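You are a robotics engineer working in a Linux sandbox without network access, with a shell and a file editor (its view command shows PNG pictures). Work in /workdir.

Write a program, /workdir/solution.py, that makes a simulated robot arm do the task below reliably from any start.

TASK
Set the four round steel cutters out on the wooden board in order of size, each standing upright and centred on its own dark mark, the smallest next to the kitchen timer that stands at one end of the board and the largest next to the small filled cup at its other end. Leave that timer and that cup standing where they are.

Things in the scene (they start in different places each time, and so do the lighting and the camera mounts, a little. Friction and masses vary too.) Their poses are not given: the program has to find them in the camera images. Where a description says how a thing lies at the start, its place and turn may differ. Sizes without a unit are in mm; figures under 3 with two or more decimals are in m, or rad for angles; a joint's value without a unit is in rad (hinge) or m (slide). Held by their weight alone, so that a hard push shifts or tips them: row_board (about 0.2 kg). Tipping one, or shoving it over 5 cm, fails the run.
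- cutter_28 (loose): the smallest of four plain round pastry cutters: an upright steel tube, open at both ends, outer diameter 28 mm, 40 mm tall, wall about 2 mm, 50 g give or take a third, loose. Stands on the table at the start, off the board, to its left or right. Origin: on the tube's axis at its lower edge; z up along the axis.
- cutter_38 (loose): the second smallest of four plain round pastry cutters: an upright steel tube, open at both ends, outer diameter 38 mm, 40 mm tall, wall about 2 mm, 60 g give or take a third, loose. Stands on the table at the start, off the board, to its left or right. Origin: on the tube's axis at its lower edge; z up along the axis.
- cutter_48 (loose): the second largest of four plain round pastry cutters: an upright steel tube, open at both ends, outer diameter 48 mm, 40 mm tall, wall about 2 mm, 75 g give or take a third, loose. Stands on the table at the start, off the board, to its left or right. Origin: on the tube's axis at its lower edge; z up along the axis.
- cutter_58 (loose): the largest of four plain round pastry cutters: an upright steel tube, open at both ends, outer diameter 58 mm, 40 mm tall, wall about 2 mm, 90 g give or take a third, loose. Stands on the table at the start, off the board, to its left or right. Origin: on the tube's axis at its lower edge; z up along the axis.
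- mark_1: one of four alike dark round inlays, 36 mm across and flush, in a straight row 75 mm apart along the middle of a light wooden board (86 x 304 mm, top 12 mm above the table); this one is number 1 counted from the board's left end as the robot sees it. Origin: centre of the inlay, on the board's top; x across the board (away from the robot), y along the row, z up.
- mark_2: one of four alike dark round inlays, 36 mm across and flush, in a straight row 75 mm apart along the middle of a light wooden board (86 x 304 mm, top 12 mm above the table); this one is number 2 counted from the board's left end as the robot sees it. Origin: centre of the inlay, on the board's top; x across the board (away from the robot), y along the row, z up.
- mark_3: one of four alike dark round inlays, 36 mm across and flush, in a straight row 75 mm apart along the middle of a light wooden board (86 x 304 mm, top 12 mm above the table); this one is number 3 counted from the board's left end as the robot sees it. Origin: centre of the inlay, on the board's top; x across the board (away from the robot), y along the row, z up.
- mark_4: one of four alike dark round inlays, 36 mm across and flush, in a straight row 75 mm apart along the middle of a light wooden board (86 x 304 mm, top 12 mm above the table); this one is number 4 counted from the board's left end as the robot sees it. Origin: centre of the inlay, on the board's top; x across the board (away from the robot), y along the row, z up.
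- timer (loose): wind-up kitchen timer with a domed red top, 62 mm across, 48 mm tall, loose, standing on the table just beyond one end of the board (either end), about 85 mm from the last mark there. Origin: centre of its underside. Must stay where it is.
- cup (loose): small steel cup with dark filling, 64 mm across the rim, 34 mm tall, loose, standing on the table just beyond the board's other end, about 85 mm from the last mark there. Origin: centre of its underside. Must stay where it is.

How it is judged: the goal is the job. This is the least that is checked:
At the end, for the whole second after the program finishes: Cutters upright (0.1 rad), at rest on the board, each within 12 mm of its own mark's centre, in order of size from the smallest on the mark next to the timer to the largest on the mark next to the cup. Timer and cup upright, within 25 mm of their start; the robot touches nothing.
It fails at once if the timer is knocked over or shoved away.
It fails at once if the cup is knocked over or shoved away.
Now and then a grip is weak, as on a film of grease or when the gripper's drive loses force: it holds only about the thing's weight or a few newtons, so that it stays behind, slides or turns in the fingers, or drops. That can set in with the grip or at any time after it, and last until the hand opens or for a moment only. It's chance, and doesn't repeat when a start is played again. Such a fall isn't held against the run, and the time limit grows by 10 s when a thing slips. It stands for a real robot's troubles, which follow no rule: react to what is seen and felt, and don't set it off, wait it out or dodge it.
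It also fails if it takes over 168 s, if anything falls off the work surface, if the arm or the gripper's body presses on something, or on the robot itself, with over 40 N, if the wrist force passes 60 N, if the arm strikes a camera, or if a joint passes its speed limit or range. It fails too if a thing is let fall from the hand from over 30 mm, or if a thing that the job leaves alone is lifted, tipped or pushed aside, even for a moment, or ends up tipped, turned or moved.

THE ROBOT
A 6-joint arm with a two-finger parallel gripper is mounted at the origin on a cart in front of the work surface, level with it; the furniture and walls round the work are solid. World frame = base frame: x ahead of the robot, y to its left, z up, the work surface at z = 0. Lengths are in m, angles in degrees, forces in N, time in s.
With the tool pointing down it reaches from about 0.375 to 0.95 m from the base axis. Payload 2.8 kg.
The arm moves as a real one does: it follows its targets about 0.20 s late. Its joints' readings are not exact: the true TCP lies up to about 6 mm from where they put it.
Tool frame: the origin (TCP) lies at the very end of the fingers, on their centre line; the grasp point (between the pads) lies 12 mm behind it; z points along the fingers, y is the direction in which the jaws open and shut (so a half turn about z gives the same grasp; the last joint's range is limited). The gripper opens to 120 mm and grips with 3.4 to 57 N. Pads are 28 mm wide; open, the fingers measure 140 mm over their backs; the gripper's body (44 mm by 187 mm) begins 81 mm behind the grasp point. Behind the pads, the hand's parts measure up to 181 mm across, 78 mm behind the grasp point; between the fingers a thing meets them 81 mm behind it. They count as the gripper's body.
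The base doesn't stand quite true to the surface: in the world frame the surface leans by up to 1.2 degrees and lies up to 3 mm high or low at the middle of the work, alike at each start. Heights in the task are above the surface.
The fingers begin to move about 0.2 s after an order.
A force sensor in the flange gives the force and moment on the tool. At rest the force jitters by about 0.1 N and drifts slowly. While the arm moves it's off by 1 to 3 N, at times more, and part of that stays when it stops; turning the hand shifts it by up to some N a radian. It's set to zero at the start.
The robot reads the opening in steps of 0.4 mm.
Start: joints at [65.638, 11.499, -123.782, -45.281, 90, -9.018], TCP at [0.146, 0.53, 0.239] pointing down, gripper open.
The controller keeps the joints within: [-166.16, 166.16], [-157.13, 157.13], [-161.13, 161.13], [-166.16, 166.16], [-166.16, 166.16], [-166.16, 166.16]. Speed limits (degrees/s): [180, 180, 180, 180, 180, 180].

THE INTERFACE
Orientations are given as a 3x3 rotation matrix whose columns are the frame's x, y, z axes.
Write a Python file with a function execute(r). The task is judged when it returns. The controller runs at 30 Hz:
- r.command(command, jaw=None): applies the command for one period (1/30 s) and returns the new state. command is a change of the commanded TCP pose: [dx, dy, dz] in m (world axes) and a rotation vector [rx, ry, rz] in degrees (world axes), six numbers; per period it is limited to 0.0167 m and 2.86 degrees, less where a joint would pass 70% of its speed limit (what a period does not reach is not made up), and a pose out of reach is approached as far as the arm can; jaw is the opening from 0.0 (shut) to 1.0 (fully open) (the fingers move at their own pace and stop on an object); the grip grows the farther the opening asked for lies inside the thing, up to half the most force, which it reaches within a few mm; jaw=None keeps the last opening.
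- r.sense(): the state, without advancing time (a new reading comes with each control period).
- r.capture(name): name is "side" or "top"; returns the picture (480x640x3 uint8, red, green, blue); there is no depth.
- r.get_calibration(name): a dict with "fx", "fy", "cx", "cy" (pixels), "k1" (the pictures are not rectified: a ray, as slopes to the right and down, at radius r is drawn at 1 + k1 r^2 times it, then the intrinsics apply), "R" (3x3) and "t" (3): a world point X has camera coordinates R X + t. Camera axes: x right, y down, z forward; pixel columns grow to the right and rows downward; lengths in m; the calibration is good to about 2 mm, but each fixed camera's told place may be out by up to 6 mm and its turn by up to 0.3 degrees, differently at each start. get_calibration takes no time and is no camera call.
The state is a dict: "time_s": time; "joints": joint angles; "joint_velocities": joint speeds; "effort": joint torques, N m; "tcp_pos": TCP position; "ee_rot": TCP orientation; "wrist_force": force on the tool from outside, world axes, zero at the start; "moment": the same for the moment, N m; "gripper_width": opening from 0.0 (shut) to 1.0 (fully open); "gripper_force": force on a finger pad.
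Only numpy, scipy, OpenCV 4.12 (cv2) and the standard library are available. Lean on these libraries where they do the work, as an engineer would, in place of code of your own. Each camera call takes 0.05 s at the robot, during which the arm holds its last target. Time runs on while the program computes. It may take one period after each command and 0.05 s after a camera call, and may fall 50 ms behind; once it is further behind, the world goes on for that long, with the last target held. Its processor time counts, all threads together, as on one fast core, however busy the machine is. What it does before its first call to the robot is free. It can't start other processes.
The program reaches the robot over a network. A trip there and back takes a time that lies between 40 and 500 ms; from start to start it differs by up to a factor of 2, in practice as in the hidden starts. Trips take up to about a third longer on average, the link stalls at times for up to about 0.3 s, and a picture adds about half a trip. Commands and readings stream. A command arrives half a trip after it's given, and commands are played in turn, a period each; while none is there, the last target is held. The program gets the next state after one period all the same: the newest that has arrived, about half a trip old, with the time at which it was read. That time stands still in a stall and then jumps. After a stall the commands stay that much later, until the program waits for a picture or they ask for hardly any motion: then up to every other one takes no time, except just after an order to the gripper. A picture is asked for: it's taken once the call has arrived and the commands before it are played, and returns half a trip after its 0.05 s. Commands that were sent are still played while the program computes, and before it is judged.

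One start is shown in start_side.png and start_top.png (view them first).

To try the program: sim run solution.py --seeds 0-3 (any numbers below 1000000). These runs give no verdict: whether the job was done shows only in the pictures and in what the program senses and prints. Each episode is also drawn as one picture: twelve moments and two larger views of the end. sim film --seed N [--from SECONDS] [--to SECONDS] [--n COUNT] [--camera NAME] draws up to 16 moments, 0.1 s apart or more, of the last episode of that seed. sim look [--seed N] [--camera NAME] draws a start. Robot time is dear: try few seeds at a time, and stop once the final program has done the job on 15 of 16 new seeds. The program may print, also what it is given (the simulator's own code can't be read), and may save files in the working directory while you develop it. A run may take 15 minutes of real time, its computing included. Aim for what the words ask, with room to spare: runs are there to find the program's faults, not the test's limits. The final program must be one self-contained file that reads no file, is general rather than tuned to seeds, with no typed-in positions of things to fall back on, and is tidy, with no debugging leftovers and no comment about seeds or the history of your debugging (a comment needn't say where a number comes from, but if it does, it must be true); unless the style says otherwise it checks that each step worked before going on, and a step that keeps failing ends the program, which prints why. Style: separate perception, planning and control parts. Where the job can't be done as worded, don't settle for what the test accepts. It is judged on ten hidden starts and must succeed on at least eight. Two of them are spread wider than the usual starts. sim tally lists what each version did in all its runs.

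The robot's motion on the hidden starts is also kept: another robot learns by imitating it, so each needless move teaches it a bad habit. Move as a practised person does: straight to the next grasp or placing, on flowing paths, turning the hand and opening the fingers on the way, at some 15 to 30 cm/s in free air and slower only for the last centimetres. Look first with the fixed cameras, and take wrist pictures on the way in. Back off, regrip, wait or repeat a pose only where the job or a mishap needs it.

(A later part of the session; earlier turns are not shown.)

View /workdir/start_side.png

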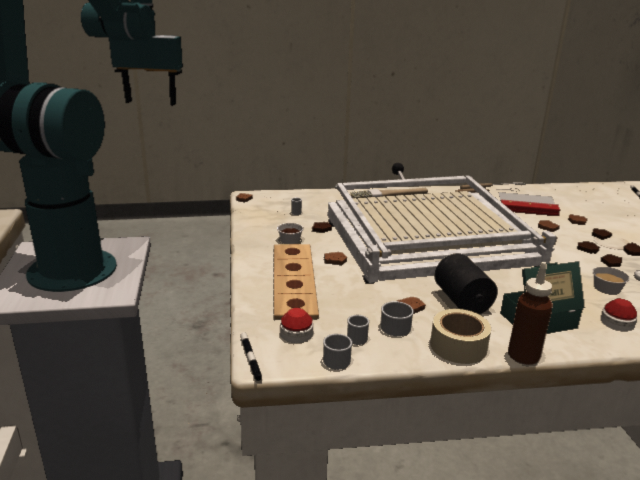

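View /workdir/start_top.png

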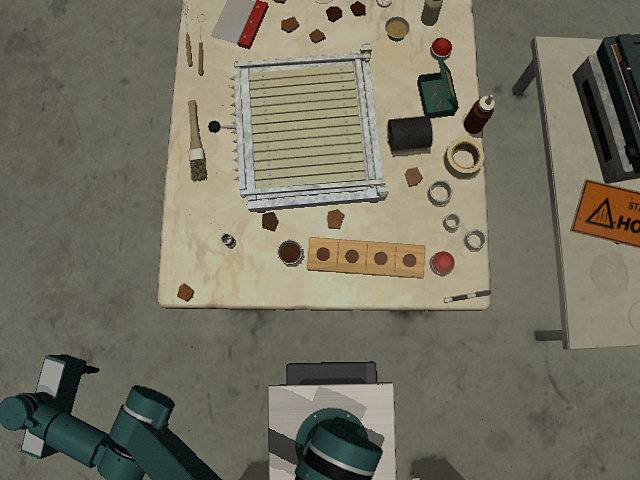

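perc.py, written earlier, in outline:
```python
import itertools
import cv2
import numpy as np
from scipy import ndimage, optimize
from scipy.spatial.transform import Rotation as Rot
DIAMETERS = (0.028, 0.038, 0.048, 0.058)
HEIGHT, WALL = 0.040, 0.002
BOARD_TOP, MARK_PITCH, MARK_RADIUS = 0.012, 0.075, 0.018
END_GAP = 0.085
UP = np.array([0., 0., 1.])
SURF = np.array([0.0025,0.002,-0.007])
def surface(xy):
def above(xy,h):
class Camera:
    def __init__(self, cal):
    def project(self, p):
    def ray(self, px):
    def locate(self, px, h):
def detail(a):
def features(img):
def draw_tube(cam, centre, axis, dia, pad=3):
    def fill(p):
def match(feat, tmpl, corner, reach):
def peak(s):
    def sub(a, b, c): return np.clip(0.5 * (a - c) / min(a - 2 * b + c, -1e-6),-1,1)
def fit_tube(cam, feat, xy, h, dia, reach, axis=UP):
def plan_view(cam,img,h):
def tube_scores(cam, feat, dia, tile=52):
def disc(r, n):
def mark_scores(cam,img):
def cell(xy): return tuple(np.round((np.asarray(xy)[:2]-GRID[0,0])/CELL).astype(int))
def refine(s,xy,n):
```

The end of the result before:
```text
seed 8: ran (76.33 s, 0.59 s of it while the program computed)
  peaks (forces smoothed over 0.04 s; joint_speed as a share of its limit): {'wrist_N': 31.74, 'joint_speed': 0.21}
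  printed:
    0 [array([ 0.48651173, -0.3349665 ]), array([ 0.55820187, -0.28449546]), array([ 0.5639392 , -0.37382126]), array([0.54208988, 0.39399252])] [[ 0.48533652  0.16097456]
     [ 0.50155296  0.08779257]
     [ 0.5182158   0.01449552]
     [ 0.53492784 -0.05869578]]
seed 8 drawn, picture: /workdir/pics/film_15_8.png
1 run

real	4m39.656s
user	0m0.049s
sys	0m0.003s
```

```bash
cd /workdir; cat > v.py <<'E'
from perc import *
import pickle,sys
d=pickle.load(open(sys.argv[1],'rb'))
T,S=Camera(d['cal']['top']),Camera(d['cal']['side'])
def crop(cam,im,p,n,z):
    c=cam.project(p);c0=np.round(c)
    o=cv2.resize(cv2.getRectSubPix(im,(2*n+1,2*n+1),tuple(c0)),None,fx=z,fy=z,interpolation=cv2.INTER_CUBIC)
    cv2.circle(o,tuple(((c-c0+n+.5)*z).astype(int)),2,(0,255,0),-1);return o
ps=d['pics'][1:-1]
for name,cam,ix,n,z in(('s',S,1,45,3),('t',T,2,68,2)):
    t=[crop(cam,p[ix],p[3]['tcp_pos'],n,z) for p in ps]
    cv2.imwrite(f'm{name}.png',np.vstack([np.hstack(t[i:i+6]) for i in range(0,24,6)])[...,::-1])
np.set_printoptions(precision=1,suppress=True,linewidth=200)
for p in d['pics']:
    s=p[3];print(p[0],s['time_s'],p[5],p[4]*1e3,(s['tcp_pos']-p[4])*1e3,s['wrist_force'],round(s['gripper_width']*120,1),round(s['gripper_force'],1),s['joints'],s['ee_rot'][:2,2]*57.3)
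E
python3 v.py data/e0.pkl; python3 -c "import matplotlib"
```

View /workdir/ms.png

View /workdir/mt.png

View /workdir/pics/film_15_8.png

```text
start 0.6833 0 [143.7 526.3 234.4] [0.  0.1 0.1] [ 0.7  0.3 -0.3] 120.0 0.0 [  65.6   11.5 -124.2  -45.    90.    -9. ] [-0.3 -0.6]
hover3 4.875 91 [542.1 394.   64.7] [1.9 4.1 4.2] [1.5 0.3 0.7] 97.9 0.0 [  28.6   43.9 -107.6  -61.7   90.6  -74.1] [-0.   0.7]
open3 7.0417 135 [542.1 394.   19.7] [1.9 4.2 4.2] [ 2.4 -0.4 -0.1] 97.9 0.0 [  28.6   49.7 -106.8  -66.7   90.6  -74.1] [-0.   0.7]
closed3 9.2667 180 [542.1 394.   19.7] [1.9 4.1 4.1] [ 1.7 -0.3  0.1] 57.6 28.5 [  28.6   49.7 -106.8  -66.7   90.6  -74.1] [-0.   0.7]
over3 13.7583 292 [534.9 -58.7  49.9] [1.9 4.1 4.1] [ 1.9 -0.1 -1.2] 57.6 28.5 [ -15.3   38.7 -130.2  -78.7   90.6 -118. ] [-0.   0.7]
down3 16.5833 355 [534.9 -58.7  30.7] [7.1 2.6 9.6] [-4.8  2.1 27.7] 57.6 28.7 [ -15.3   41.8 -129.6  -82.2   90.6 -118. ] [0.9 0.3]
released3 18.4667 390 [534.9 -58.7  30.7] [2.9 3.8 4.5] [ 2.   0.2 -0.4] 87.8 0.0 [ -15.3   42.1 -129.7  -81.7   90.6 -118. ] [0.1 0.6]
hover1 21.7917 467 [ 558.2 -284.5   69.5] [1.9 4.1 4.1] [ 1.5 -0.1  0.4] 78.1 0.0 [ -34.7   40.  -115.6  -65.2   90.5 -137.4] [-0.   0.7]
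open1 23.925 511 [ 558.2 -284.5   24.5] [1.9 4.1 4.2] [1.5 0.1 0.3] 78.1 0.0 [ -34.7   46.3 -114.9  -70.8   90.5 -137.4] [-0.   0.7]
closed1 26.0583 556 [ 558.2 -284.5   24.5] [1.9 4.1 4.1] [ 2.1 -0.2  0.8] 37.7 28.5 [ -34.7   46.3 -114.9  -70.8   90.5 -137.4] [-0.   0.7]
over1 30.3167 659 [501.6  87.8  48.8] [1.8 4.2 4.1] [ 1.3 -0.9 -0.5] 37.7 28.5 [   0.3   38.2 -134.8  -83.    90.7 -102.4] [-0.   0.7]
down1 33.2 724 [501.6  87.8  28.8] [7.1 4.3 9.4] [-7.1 -0.9 29.4] 37.7 28.8 [   0.3   41.7 -134.2  -86.9   90.7 -102.4] [1.  0.7]
released1 35.15 759 [501.6  87.8  28.8] [2.7 4.2 4.4] [1.8 0.1 0.4] 68.0 0.0 [   0.3   42.  -134.2  -86.3   90.7 -102.4] [0.  0.7]
hover0 39.2167 860 [ 486.5 -335.    69.7] [1.9 4.1 4.1] [1.9 0.  0. ] 68.0 0.0 [ -42.7   37.7 -121.9  -69.1   90.5 -145.4] [-0.   0.7]
open0 41.4333 904 [ 486.5 -335.    24.7] [1.9 4.1 4.2] [ 1.6  0.1 -0.2] 68.0 0.0 [ -42.7   44.6 -121.1  -75.3   90.5 -145.4] [-0.   0.7]
closed0 43.625 949 [ 486.5 -335.    24.7] [1.9 4.1 4.2] [ 1.9 -0.5  0.4] 26.5 28.5 [ -42.7   44.6 -121.1  -75.3   90.5 -145.4] [-0.   0.7]
over0 48.2833 1066 [485.3 161.   48.2] [1.9 4.1 4.1] [ 1.5  0.2 -0.2] 26.5 28.5 [   8.8   38.4 -134.4  -82.9   90.7  -94. ] [-0.   0.7]
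down0 51.1583 1132 [485.3 161.   27.8] [6.8 5.1 9.3] [-5.3 -1.6 28.1] 26.5 28.7 [   8.8   42.  -133.8  -86.9   90.7  -94. ] [0.9 0.8]
released0 52.9833 1167 [485.3 161.   27.8] [2.6 4.3 4.3] [ 2.6 -0.3 -0.1] 57.9 0.0 [   8.8   42.3 -133.9  -86.3   90.7  -94. ] [0.  0.7]
hover2 57.5333 1282 [ 563.9 -373.8   70.1] [1.8 4.1 4.1] [ 2.2 -0.5 -0.3] 87.8 0.0 [ -40.7   43.2 -106.7  -59.5   90.5 -143.4] [-0.   0.7]
open2 59.6917 1326 [ 563.9 -373.8   25.1] [1.9 4.1 4.2] [ 2.6 -0.2  0.6] 87.8 0.0 [ -40.7   48.9 -106.1  -64.5   90.5 -143.4] [-0.   0.7]
closed2 61.8917 1371 [ 563.9 -373.8   25.1] [1.8 4.  4.1] [ 2.4 -0.4 -0.4] 47.8 28.5 [ -40.7   48.9 -106.1  -64.5   90.5 -143.4] [-0.1  0.6]
over2 66.1417 1475 [518.2  14.5  49.3] [1.7 4.1 4.1] [ 1.9 -0.  -0. ] 47.8 28.5 [  -7.8   38.3 -133.4  -81.5   90.6 -110.5] [-0.1  0.7]
down2 69.0833 1540 [518.2  14.5  29.3] [7.4 3.3 9.8] [-6.5  0.9 30.3] 47.8 28.8 [  -7.8   41.7 -132.8  -85.4   90.6 -110.5] [1.  0.5]
released2 70.9917 1575 [518.2  14.5  29.3] [2.9 4.1 4.4] [ 2.4 -0.4 -0.4] 78.1 0.0 [  -7.8   42.  -132.8  -84.8   90.7 -110.5] [0.  0.7]
end 74.775 1666 [ 400. -350.  200.] [1.9 4.2 4.1] [ 2.6 -0.3  0.1] 78.1 0.0 [ -50.3   13.6 -128.5  -51.6   90.4 -153. ] [-0.   0.7]
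Traceback (most recent call last):
  File "<string>", line 1, in <module>
    import matplotlib
ModuleNotFoundError: No module named 'matplotlib'
```

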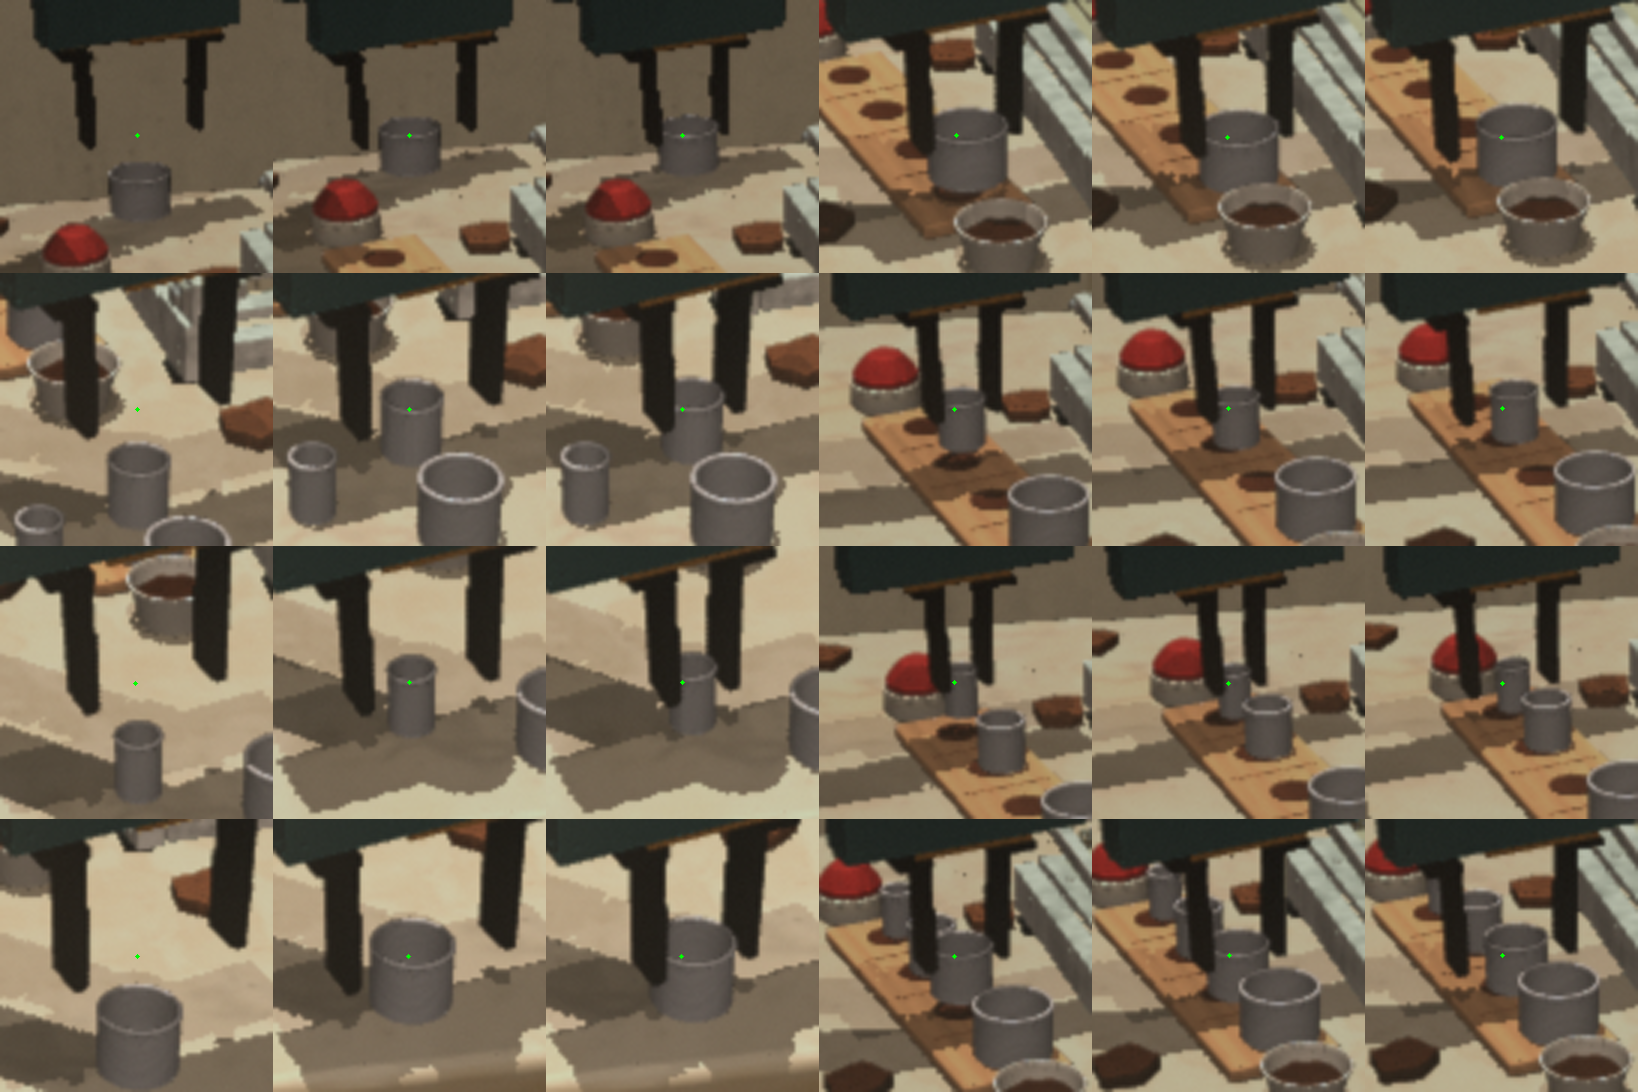

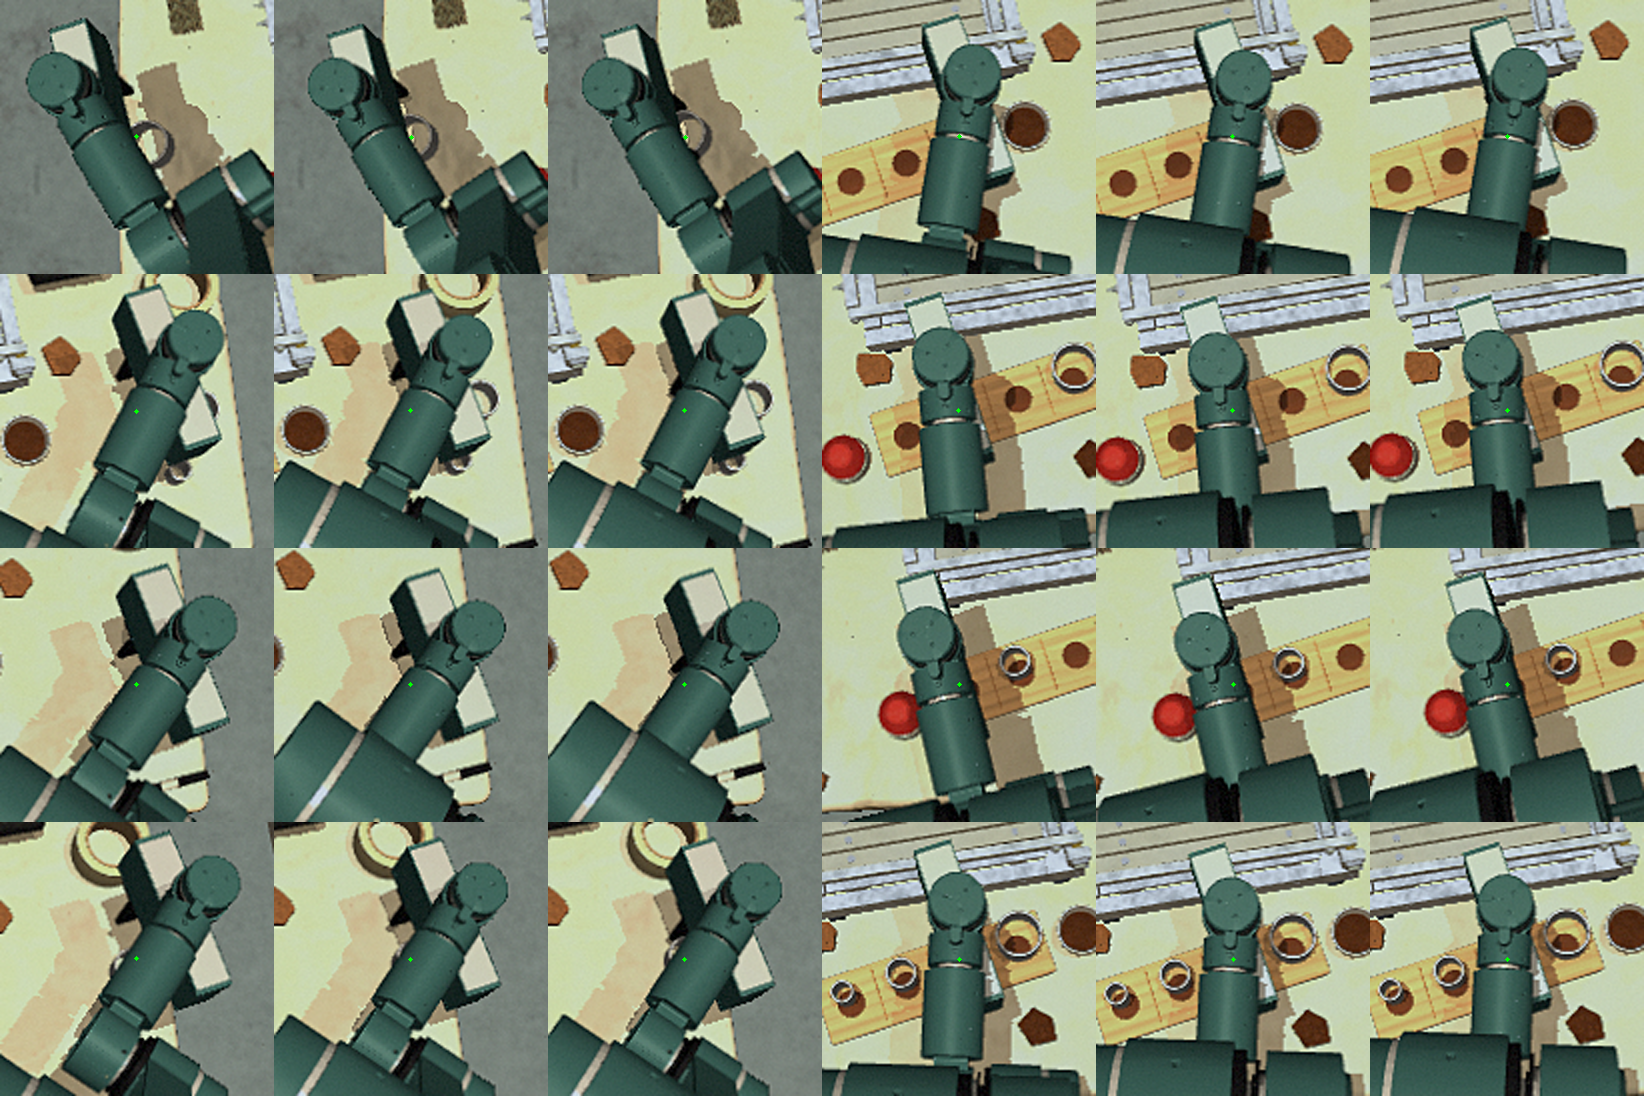

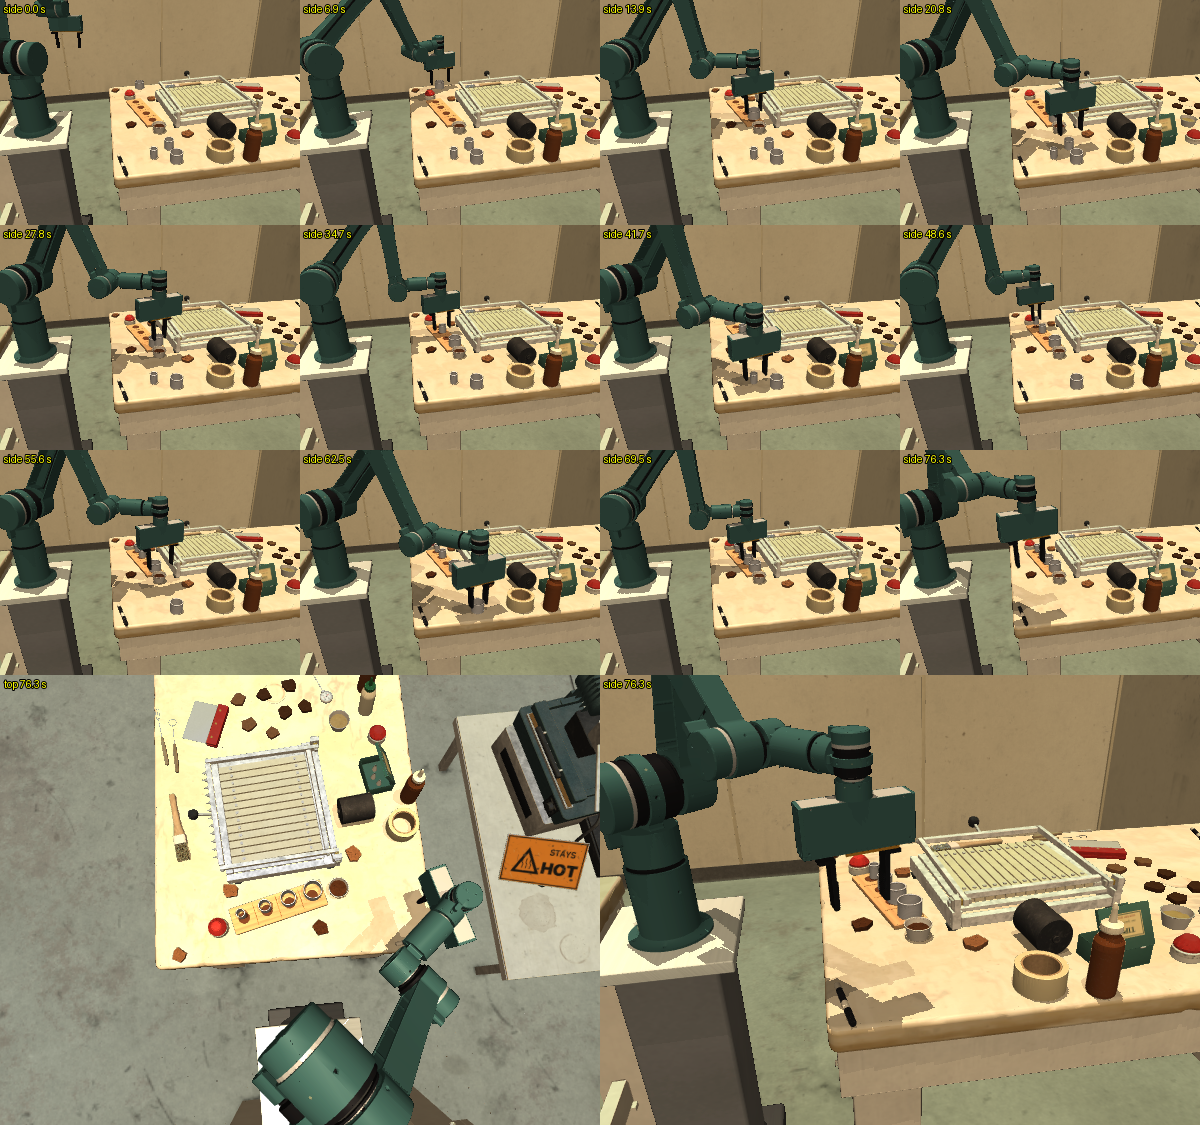

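```bash
cd /workdir; cat > a1.py <<'E'
from perc import *
import pickle,sys
np.set_printoptions(precision=1,suppress=True,linewidth=200)
d=pickle.load(open('data/e0.pkl','rb'));L=d['log']
def show(rg):
    for i in rg:
        s,p,R,j=L[i];print(i,'%.2f'%s['time_s'],p*1e3,(s['tcp_pos']-p)*1e3,s['wrist_force'],'%.1f %.1f %.1f'%(j*120,s['gripper_width']*120,s['gripper_force']),s['moment']*100)
show(range(0,40,3));print();show(range(66,92,2));print();show(range(135,165));print();show(range(180,292,5));print();show(range(320,385,2))
# kinematics
q=np.radians([l[0]['joints'] for l in L[::5]]);P=np.array([l[0]['tcp_pos'] for l in L[::5]]);RR=np.array([l[0]['ee_rot'] for l in L[::5]])
def fk(q,x,sg):
    h,a,b,c,dd,e=x
    R1=Rot.from_euler('z',q[:,:1]);R2=R1*Rot.from_euler('y',q[:,1:2]);R3=R2*Rot.from_euler('y',-q[:,2:3]);R4=R3*Rot.from_euler('y',q[:,3:4])
    R5=R4*Rot.from_euler('z',sg*(q[:,4:5]-np.pi/2))
    return np.array([0,0,h])+R2.apply([0,0,a])+R3.apply([0,0,b])+R4.apply([0,dd,c])+R5.apply([e,0,0]),R5.apply([1,0,0])
np.set_printoptions(precision=4)
for sg in(1,-1):
    o=optimize.least_squares(lambda x:(fk(q,x,sg)[0]-P).ravel(),[.2,.4,.4,.15,.08,.3]);print(sg,o.x,np.abs(o.fun).max(),np.abs(fk(q,o.x,sg)[1]-RR[:,:,2]).max())
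print(fk(np.radians([[65.638, 11.499, -123.782, -45.281, 90, -9.018]]),o.x,1))
p=d['pics'];cv2.imwrite('m.png',np.vstack([np.hstack([p[9][2],p[15][2]]),np.hstack([p[3][2],p[-1][2]])])[...,::-1])
S=Camera(d['cal']['side']);t=[]
for k in(0,13,19,22):
    c=np.round(S.project(p[k][3]['tcp_pos']+[0,0,.04]));t.append(cv2.resize(cv2.getRectSubPix(p[k][1],(101,91),tuple(c)),None,fx=7,fy=7,interpolation=cv2.INTER_NEAREST))
cv2.imwrite('ms.png',((np.vstack([np.hstack(t[:2]),np.hstack(t[2:])])[...,::-1]/255)**.6*255).astype(np.uint8))
E
python3 a1.py
```

View /workdir/m.png

View /workdir/ms.png

```text
0 1.20 [143.7 526.3 234.4] [0.  0.1 0.1] [ 1.   0.2 -0.2] 98.0 120.0 0.0 [ 0.6 -0.8  0.5]
3 1.28 [144.  526.2 234.3] [-0.3  0.2  0.2] [ 1.1  0.3 -0.4] 98.0 120.0 0.0 [ 0.6  0.1 -0. ]
6 1.41 [148.1 524.8 232.8] [-4.4  1.5  1.7] [ 0.8  0.5 -0.3] 98.0 120.0 0.0 [ 0.8  0.  -0.6]
9 1.51 [160.7 520.6 228.2] [-17.1   5.8   6.3] [ 1.  -0.  -0.2] 98.0 120.0 0.0 [ 1.  -1.2  1.4]
12 1.61 [180.9 513.9 220.9] [-37.2  12.5  13.6] [ 0.7  0.4 -0.3] 98.0 116.6 0.0 [-0.2 -0.3  1.3]
15 1.70 [203.2 506.5 212.8] [-59.5  19.9  21.7] [ 0.9  0.8 -0. ] 98.0 101.7 0.0 [0.8 0.1 0.6]
18 1.79 [225.6 499.1 204.6] [-79.4  27.5  30.5] [-0.6  0.9 -1. ] 98.0 98.7 0.0 [ 0.7  5.7 -0.8]
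21 1.89 [248.1 491.6 196.5] [-91.2  35.5  41.2] [-1.7  0.7  1. ] 98.0 97.9 0.0 [ 0.8  6.7 -1. ]
24 2.00 [270.5 484.2 188.3] [-95.1  39.3  45.5] [-0.5  1.3  0.6] 98.0 97.9 0.0 [ 0.5  3.8 -1.2]
27 2.10 [292.9 476.7 180.2] [-97.5  39.7  45.7] [-0.3  1.2 -1.7] 98.0 97.9 0.0 [-0.7  1.5 -0.3]
30 2.17 [315.3 469.3 172.1] [-103.7   42.    48. ] [ 0.3 -0.2  0.5] 98.0 97.9 0.0 [ 0.2  0.4 -0.3]
33 2.20 [337.7 461.8 163.9] [-120.5   47.6   54.1] [0.8 0.3 0.6] 98.0 97.9 0.0 [-1.2  0.8  0.6]
36 2.20 [360.2 454.4 155.8] [-142.9   55.    62.3] [0.8 0.3 0.6] 98.0 97.9 0.0 [-1.2  0.8  0.6]
39 2.48 [382.6 447.  147.6] [-105.4   39.8   45.8] [1.5 0.2 0.2] 98.0 97.9 0.0 [-1.2 -4.2  0.2]

66 3.38 [542.1 394.   72.1] [-95.5  36.3  58.2] [ 0.6  0.3 -0.4] 98.0 97.9 0.0 [-0.3  1.   0.8]
68 3.48 [542.1 394.   68. ] [-73.1  28.9  54.1] [ 0.  -0.7  0.2] 98.0 97.9 0.0 [-0.8  0.8  2.7]
70 3.53 [542.1 394.   65.7] [-60.   24.6  51.6] [ 0.   1.1 -1.3] 98.0 97.9 0.0 [-0.   0.9  0.5]
72 3.61 [542.1 394.   64.8] [-43.3  19.2  46.5] [0.5 0.6 0.5] 98.0 97.9 0.0 [-1.1 -1.3  0.2]
74 3.62 [542.1 394.   64.7] [-41.5  18.6  46. ] [1.1 0.4 0.9] 98.0 97.9 0.0 [-1.1 -0.5  1. ]
76 3.71 [542.1 394.   64.7] [-23.4  12.5  38.4] [ 3.  -1.1  0.7] 98.0 97.9 0.0 [-1.3 -5.3  2.6]
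78 3.81 [542.1 394.   64.7] [-9.9  7.4 29. ] [ 2.  -0.7 -0.4] 98.0 97.9 0.0 [-4.1 -5.5  0.9]
80 3.86 [542.1 394.   64.7] [-5.7  5.9 24.4] [ 3.3 -1.1 -0.2] 98.0 97.9 0.0 [-2.5 -4.2  2.7]
82 3.94 [542.1 394.   64.7] [-2.   4.6 16.9] [ 2.7 -0.3 -0.3] 98.0 97.9 0.0 [-2.5 -2.4  2.5]
84 4.01 [542.1 394.   64.7] [-0.7  4.2 11.8] [1.4 0.1 0.1] 98.0 97.9 0.0 [-2.3 -0.5  2.5]
86 4.02 [542.1 394.   64.7] [-0.6  4.2 11.3] [1.9 0.5 0.2] 98.0 97.9 0.0 [-2.1 -0.3  2.5]
88 4.08 [542.1 394.   64.7] [0.  4.1 7.8] [ 1.5  0.3 -0.1] 98.0 97.9 0.0 [-1.6  0.2  3.3]
90 4.20 [542.1 394.   64.7] [1.1 4.3 5.5] [ 1.2  0.1 -0.1] 98.0 97.9 0.0 [-1.   1.   2.3]

135 7.08 [542.1 394.   19.7] [1.9 4.2 4.2] [ 2.4 -0.1  0.1] 48.0 97.9 0.0 [-1.   0.2  3.3]
136 7.14 [542.1 394.   19.7] [1.9 4.2 4.2] [ 2.1 -0.3 -0. ] 48.0 97.9 0.0 [-1.1 -0.4  3.4]
137 7.17 [542.1 394.   19.7] [1.9 4.2 4.2] [ 2.2 -0.1 -0.1] 48.0 97.9 0.0 [-1.4  0.1  4.1]
138 7.19 [542.1 394.   19.7] [1.9 4.2 4.2] [ 2.2 -0.2 -0.5] 48.0 97.9 0.0 [-0.6 -0.5  4.7]
139 7.22 [542.1 394.   19.7] [1.9 4.2 4.2] [ 2.2 -0.4 -0.1] 48.0 97.9 0.0 [-0.9  1.1  3.3]
140 7.28 [542.1 394.   19.7] [1.9 4.2 4.2] [ 2.3 -0.3  0. ] 48.0 97.9 0.0 [-0.9  0.2  4.2]
141 7.31 [542.1 394.   19.7] [1.9 4.2 4.2] [ 2.4 -0.1  0.1] 48.0 97.9 0.0 [-1.2  0.   3.4]
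142 7.34 [542.1 394.   19.7] [1.9 4.1 4.2] [ 2.4 -0.5 -0.3] 48.0 97.9 0.0 [-1.   1.   3.6]
143 7.34 [542.1 394.   19.7] [1.9 4.1 4.2] [ 2.4 -0.5 -0.3] 48.0 97.9 0.0 [-1.   1.   3.6]
144 7.37 [542.1 394.   19.7] [1.9 4.1 4.2] [ 2.1 -0.5  0.2] 48.0 97.9 0.0 [-0.4  0.7  3.9]
145 7.40 [542.1 394.   19.7] [1.9 4.1 4.2] [ 2.1 -0.3 -0.1] 48.0 97.9 0.0 [-1.2 -0.1  5. ]
146 7.47 [542.1 394.   19.7] [1.9 4.1 4.2] [ 2.2 -0.5  0.2] 48.0 97.9 0.0 [-0.2  0.9  3.8]
147 7.51 [542.1 394.   19.7] [1.9 4.2 4.2] [ 2.2 -0.5 -0.2] 48.0 97.9 0.0 [-0.2  1.5  4.2]
148 7.51 [542.1 394.   19.7] [1.9 4.2 4.2] [ 2.2 -0.5 -0.2] 48.0 97.9 0.0 [-0.2  1.5  4.2]
149 7.53 [542.1 394.   19.7] [1.9 4.1 4.2] [ 2.2 -0.4  0.1] 48.0 97.5 0.0 [-1.3  0.6  4.3]
150 7.57 [542.1 394.   19.7] [1.9 4.2 4.2] [ 2.2 -0.1 -0.1] 48.0 93.4 0.0 [-0.4  0.8  3.4]
151 7.64 [542.1 394.   19.7] [1.9 4.1 4.2] [ 2.3 -0.5 -0.1] 48.0 75.9 0.0 [-0.8  0.1  3.6]
152 7.67 [542.1 394.   19.7] [1.8 4.2 4.1] [ 1.3  0.7 -0.5] 48.0 66.9 0.1 [5.2 9.9 2.7]
153 7.70 [542.1 394.   19.7] [1.8 4.1 4.1] [ 1.5 -0.6  0.4] 48.0 60.2 0.2 [-6.3  5.1  3.1]
154 7.73 [542.1 394.   19.7] [1.9 4.2 4.1] [ 1.9  0.4 -0.9] 48.0 57.6 28.5 [2.5 1.7 2.6]
155 7.77 [542.1 394.   19.7] [1.9 4.  4.1] [1.8 0.1 0.3] 48.0 57.6 28.5 [-0.9 -0.8  3. ]
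156 7.81 [542.1 394.   19.7] [1.9 4.1 4.1] [ 1.9 -0.  -0.4] 48.0 57.6 28.5 [-2.7  1.5  2.8]
157 7.84 [542.1 394.   19.7] [1.9 4.1 4.1] [ 1.6 -0.  -0.3] 48.0 57.6 28.5 [-1.7 -1.   3.4]
158 7.85 [542.1 394.   19.7] [1.8 4.1 4.1] [ 1.7  0.1 -0.5] 48.0 57.6 28.5 [-1.5  0.2  4. ]
159 7.86 [542.1 394.   19.7] [1.8 4.1 4. ] [ 1.7 -0.1 -0.4] 48.0 57.6 28.5 [-1.4  1.3  3.3]
160 7.89 [542.1 394.   19.7] [1.8 4.1 4.1] [ 1.6 -0.4  0.1] 48.0 57.6 28.5 [-2.2  6.5  2.9]
161 7.92 [542.1 394.   19.7] [1.8 4.1 4.1] [ 1.8 -0.6 -0. ] 48.0 57.6 28.5 [-3.   4.9  2.9]
162 7.98 [542.1 394.   19.7] [1.8 4.1 4. ] [ 1.9 -0.  -0.2] 48.0 57.6 28.5 [-2.6  4.8  3.5]
163 8.02 [542.1 394.   19.7] [1.8 4.1 4.1] [ 1.7 -0.2  0.1] 48.0 57.6 28.5 [-1.3  4.5  2.8]
164 8.07 [542.1 394.   19.7] [1.8 4.1 4.1] [ 2.1 -0.2 -0.5] 48.0 57.6 28.5 [-2.2  3.5  2.7]

180 9.30 [542.1 394.   19.7] [1.9 4.1 4.1] [ 1.7 -0.1 -0. ] 48.0 57.6 28.5 [-2.7  4.   1.8]
185 9.47 [542.1 394.   21.3] [1.9 4.1 2.5] [ 1.8 -0.2 -0.2] 48.0 57.6 28.5 [-2.4  4.4  2.4]
190 9.62 [542.1 394.   35.3] [  1.9   4.1 -11.5] [ 1.6 -0.1 -0.4] 48.0 57.6 28.5 [-1.6  4.2  3.2]
195 9.80 [542.1 394.   59.6] [  1.8   4.1 -35.8] [ 1.9 -0.3  0. ] 48.0 57.6 28.5 [-1.2  3.9  2.9]
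200 9.97 [542.  389.1  81.7] [  2.2   9.2 -52.3] [ 1.3 -0.8 -2.8] 48.0 57.6 28.5 [-1.6  3.3  2.8]
205 10.10 [541.6 360.6  89.7] [  4.9  38.9 -41.2] [ 1.9  0.6 -1.6] 48.0 57.6 28.5 [-0.4 -2.   2.5]
210 10.29 [540.9 319.3  90.2] [  5.   78.4 -14.5] [ 1.5  1.7 -0.3] 48.0 57.6 28.5 [6.7 0.2 3.1]
215 10.45 [540.2 277.7  90.5] [  4.9 104.1  -0.4] [ 2.2  1.  -0.4] 48.0 57.6 28.5 [ 7.9 -1.   2.7]
220 10.61 [539.6 236.   90.8] [  2.2 111.4   0.6] [ 2.1  1.5 -0.6] 48.0 57.6 28.5 [-0.2  2.8  3.5]
225 10.80 [538.9 194.4  91.1] [  2.7 106.8   2. ] [ 1.3  0.9 -1.5] 48.0 57.6 28.5 [0.6 0.4 1.6]
230 10.97 [538.3 152.7  91.4] [  2.8 107.1   2.4] [ 0.4  0.8 -1.2] 48.0 57.6 28.5 [-1.5  1.   2.1]
235 11.02 [537.6 111.1  91.7] [  3.3 136.3   2.2] [ 2.8  0.8 -1.2] 48.0 57.6 28.5 [-3.7 -0.5  4.6]
240 11.26 [537.   69.5  92. ] [  3.1 118.1   2.6] [ 2.4 -0.5 -0.4] 48.0 57.6 28.5 [-14.7   0.2   3. ]
245 11.47 [536.3  27.8  92.3] [  3.8 138.2   3.3] [ 2.3  2.1 -1.1] 48.0 57.6 28.5 [18.4  1.3  4.2]
250 11.62 [535.6 -13.8  92.6] [  4.  153.7   2.9] [ 2.7  1.7 -1.2] 48.0 57.6 28.5 [2.9 0.6 2.9]
255 11.80 [535.1 -48.3  89.9] [  4.3 144.9   5.9] [ 1.8 -0.3 -0.5] 48.0 57.6 28.5 [-1.2  1.3  3.2]
260 11.96 [534.9 -58.5  77.5] [  4.  116.   18.7] [ 2.6  1.4 -1.2] 48.0 57.6 28.5 [-1.   1.   2.9]
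265 12.12 [534.9 -58.7  61.3] [ 3.4 74.6 35.3] [ 0.6  1.1 -0.7] 48.0 57.6 28.5 [-2.1  0.7  1.3]
270 12.29 [534.9 -58.7  51.2] [ 3.  35.5 45.6] [ 2.1 -0.6 -0.4] 48.0 57.6 28.5 [-7.8  1.3  3. ]
275 12.46 [534.9 -58.7  49.9] [ 2.7 12.  42.3] [ 2.6 -0.6 -0. ] 48.0 57.6 28.5 [-9.9  3.5  2.9]
280 12.62 [534.9 -58.7  49.9] [ 0.2  6.7 25.6] [ 1.9  0.3 -1.1] 48.0 57.6 28.5 [-3.9  1.3  3.5]
285 12.80 [534.9 -58.7  49.9] [ 0.4  5.5 10. ] [ 2.  -0.6 -0.7] 48.0 57.6 28.5 [-2.6 -0.6  3.7]
290 12.93 [534.9 -58.7  49.9] [1.1 5.  5.6] [ 1.8  0.5 -1.5] 48.0 57.6 28.5 [-1.8  1.9  1.8]

320 14.70 [534.9 -58.7  38.3] [1.9 4.1 9.7] [ 2.  -0.4 -0.8] 48.0 57.6 28.5 [-1.   1.1  3.6]
322 14.75 [534.9 -58.7  37.5] [1.9 4.1 9.9] [ 2.2 -0.4 -1.5] 48.0 57.6 28.5 [-1.   1.6  3.3]
324 14.84 [534.9 -58.7  36.7] [1.9 4.1 9.6] [ 1.5  0.3 -1.8] 48.0 57.6 28.5 [-0.4  0.4  3.7]
326 14.86 [534.9 -58.7  35.9] [ 1.9  4.1 10.2] [ 1.7  0.1 -1.6] 48.0 57.6 28.5 [-0.4  1.9  2.9]
328 14.93 [534.9 -58.7  35.1] [ 1.9  4.1 10.2] [ 1.9 -0.1 -1.2] 48.0 57.6 28.5 [-1.4  1.3  2.7]
330 15.05 [534.9 -58.7  34.3] [1.9 4.1 9.5] [ 1.6 -0.  -1. ] 48.0 57.6 28.5 [-0.6  0.6  2.6]
332 15.11 [534.9 -58.7  33.5] [1.9 4.1 9.6] [ 1.9 -0.1 -0.8] 48.0 57.6 28.5 [-1.5  0.6  2.6]
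334 15.15 [534.9 -58.7  32.7] [1.9 4.1 9.9] [ 2.4 -0.2  0. ] 48.0 57.6 28.5 [-3.6  1.8  2.8]
336 15.22 [534.9 -58.7  31.9] [1.9 4.1 9.9] [ 1.7  0.5 -0.6] 48.0 57.6 28.5 [-3.   1.4  2.9]
338 15.32 [534.9 -58.7  31.1] [1.9 4.1 9.5] [ 1.5  0.1 -0.5] 48.0 57.6 28.5 [-2.1  1.5  2.6]
340 15.37 [534.9 -58.7  30.7] [2.3 3.9 9.8] [0.7 0.4 2. ] 48.0 57.6 28.5 [ 2.3 30.6  1.9]
342 15.39 [534.9 -58.7  30.7] [2.7 3.8 9.8] [0.1 0.5 4.3] 48.0 57.6 28.5 [ 7.1 47.1  1.3]
344 15.53 [534.9 -58.7  30.7] [4.1 3.4 9.7] [-1.8  1.2 13.6] 48.0 57.6 28.6 [ 18.1 105.3   1.7]
346 15.57 [534.9 -58.7  30.7] [4.7 3.3 9.7] [-1.9  1.6 15.8] 48.0 57.6 28.6 [ 19.2 123.7   0.3]
348 15.66 [534.9 -58.7  30.7] [5.6 3.  9.7] [-3.1  1.6 19.9] 48.0 57.6 28.6 [ 26.4 150.8  -1.4]
350 15.71 [534.9 -58.7  30.7] [6.2 2.9 9.7] [-2.9  1.3 22.7] 48.0 57.6 28.7 [ 28.7 164.5   0.4]
352 15.75 [534.9 -58.7  30.7] [6.6 2.8 9.7] [-3.2  1.8 24.1] 48.0 57.6 28.7 [ 29.5 172.2   0.8]
354 15.82 [534.9 -58.7  30.7] [6.9 2.7 9.6] [-3.5  2.2 25.8] 48.0 57.6 28.7 [ 30.1 183.3   0.8]
356 16.65 [534.9 -58.7  30.7] [7.1 2.6 9.6] [-4.5  2.5 27.9] 88.0 57.6 28.7 [ 35.7 210.5   0.1]
358 16.72 [534.9 -58.7  30.7] [7.1 2.6 9.6] [-4.8  2.4 27.6] 88.0 57.6 28.7 [ 36.  211.4   0.1]
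360 16.80 [534.9 -58.7  30.7] [7.1 2.6 9.6] [-4.7  2.5 28. ] 88.0 57.6 28.7 [ 35.9 210.   -0.8]
362 16.85 [534.9 -58.7  30.7] [7.1 2.6 9.6] [-4.5  2.5 27.6] 88.0 57.6 28.7 [ 36.6 210.1  -0.9]
364 16.90 [534.9 -58.7  30.7] [7.1 2.6 9.6] [-4.8  2.3 27.6] 88.0 57.6 28.7 [ 35.7 210.8   0.1]
366 16.94 [534.9 -58.7  30.7] [7.1 2.6 9.6] [-4.6  2.3 27.4] 88.0 57.6 28.7 [ 35.3 210.3   0.4]
368 17.07 [534.9 -58.7  30.7] [5.7 3.1 7.4] [3.6 0.5 1.1] 88.0 62.0 0.0 [ -3.2 -10.2   3.3]
370 17.11 [534.9 -58.7  30.7] [2.8 3.6 5. ] [-0.4  0.6 -2.2] 88.0 71.0 0.0 [ 0.9 28.   3.5]
372 17.21 [534.9 -58.7  30.7] [4.5 3.1 6.1] [ 1.1 -0.5  0.8] 88.0 86.0 0.0 [-6.2  3.   2.2]
374 17.27 [534.9 -58.7  30.7] [3.7 3.8 5.1] [ 1.7  0.5 -0.9] 88.0 87.5 0.0 [4.7 6.2 3.6]
376 17.32 [534.9 -58.7  30.7] [4.8 3.2 6.2] [ 2.7 -0.4  1.1] 88.0 87.8 0.0 [-3.2 -5.   2.7]
378 17.38 [534.9 -58.7  30.7] [3.7 3.6 5.2] [ 1.6  0.4 -0.5] 88.0 87.8 0.0 [0.9 4.8 2.7]
380 17.46 [534.9 -58.7  30.7] [3.6 3.6 5.1] [ 1.5 -0.   0.3] 88.0 87.8 0.0 [-2.  -1.4  1.5]
382 17.52 [534.9 -58.7  30.7] [3.5 3.7 5. ] [ 2.1  0.3 -0.3] 88.0 87.8 0.0 [0.  0.2 3.5]
384 17.60 [534.9 -58.7  30.7] [3.2 3.7 4.8] [ 1.4 -0.  -0. ] 88.0 87.8 0.0 [-1.3 -0.1  2.3]
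1 [0.3299 0.4193 0.369  0.2    0.0862 0.2401] 4.118483332149481e-11 8.4350929019372245e-16
-1 [0.2713 0.4196 0.3683 0.1999 0.0904 0.1823] 0.00411556744776459 0.026411210173413996
(array([[0.1415, 0.5316, 0.2384]]), array([[-0., -0., -1.]]))
```

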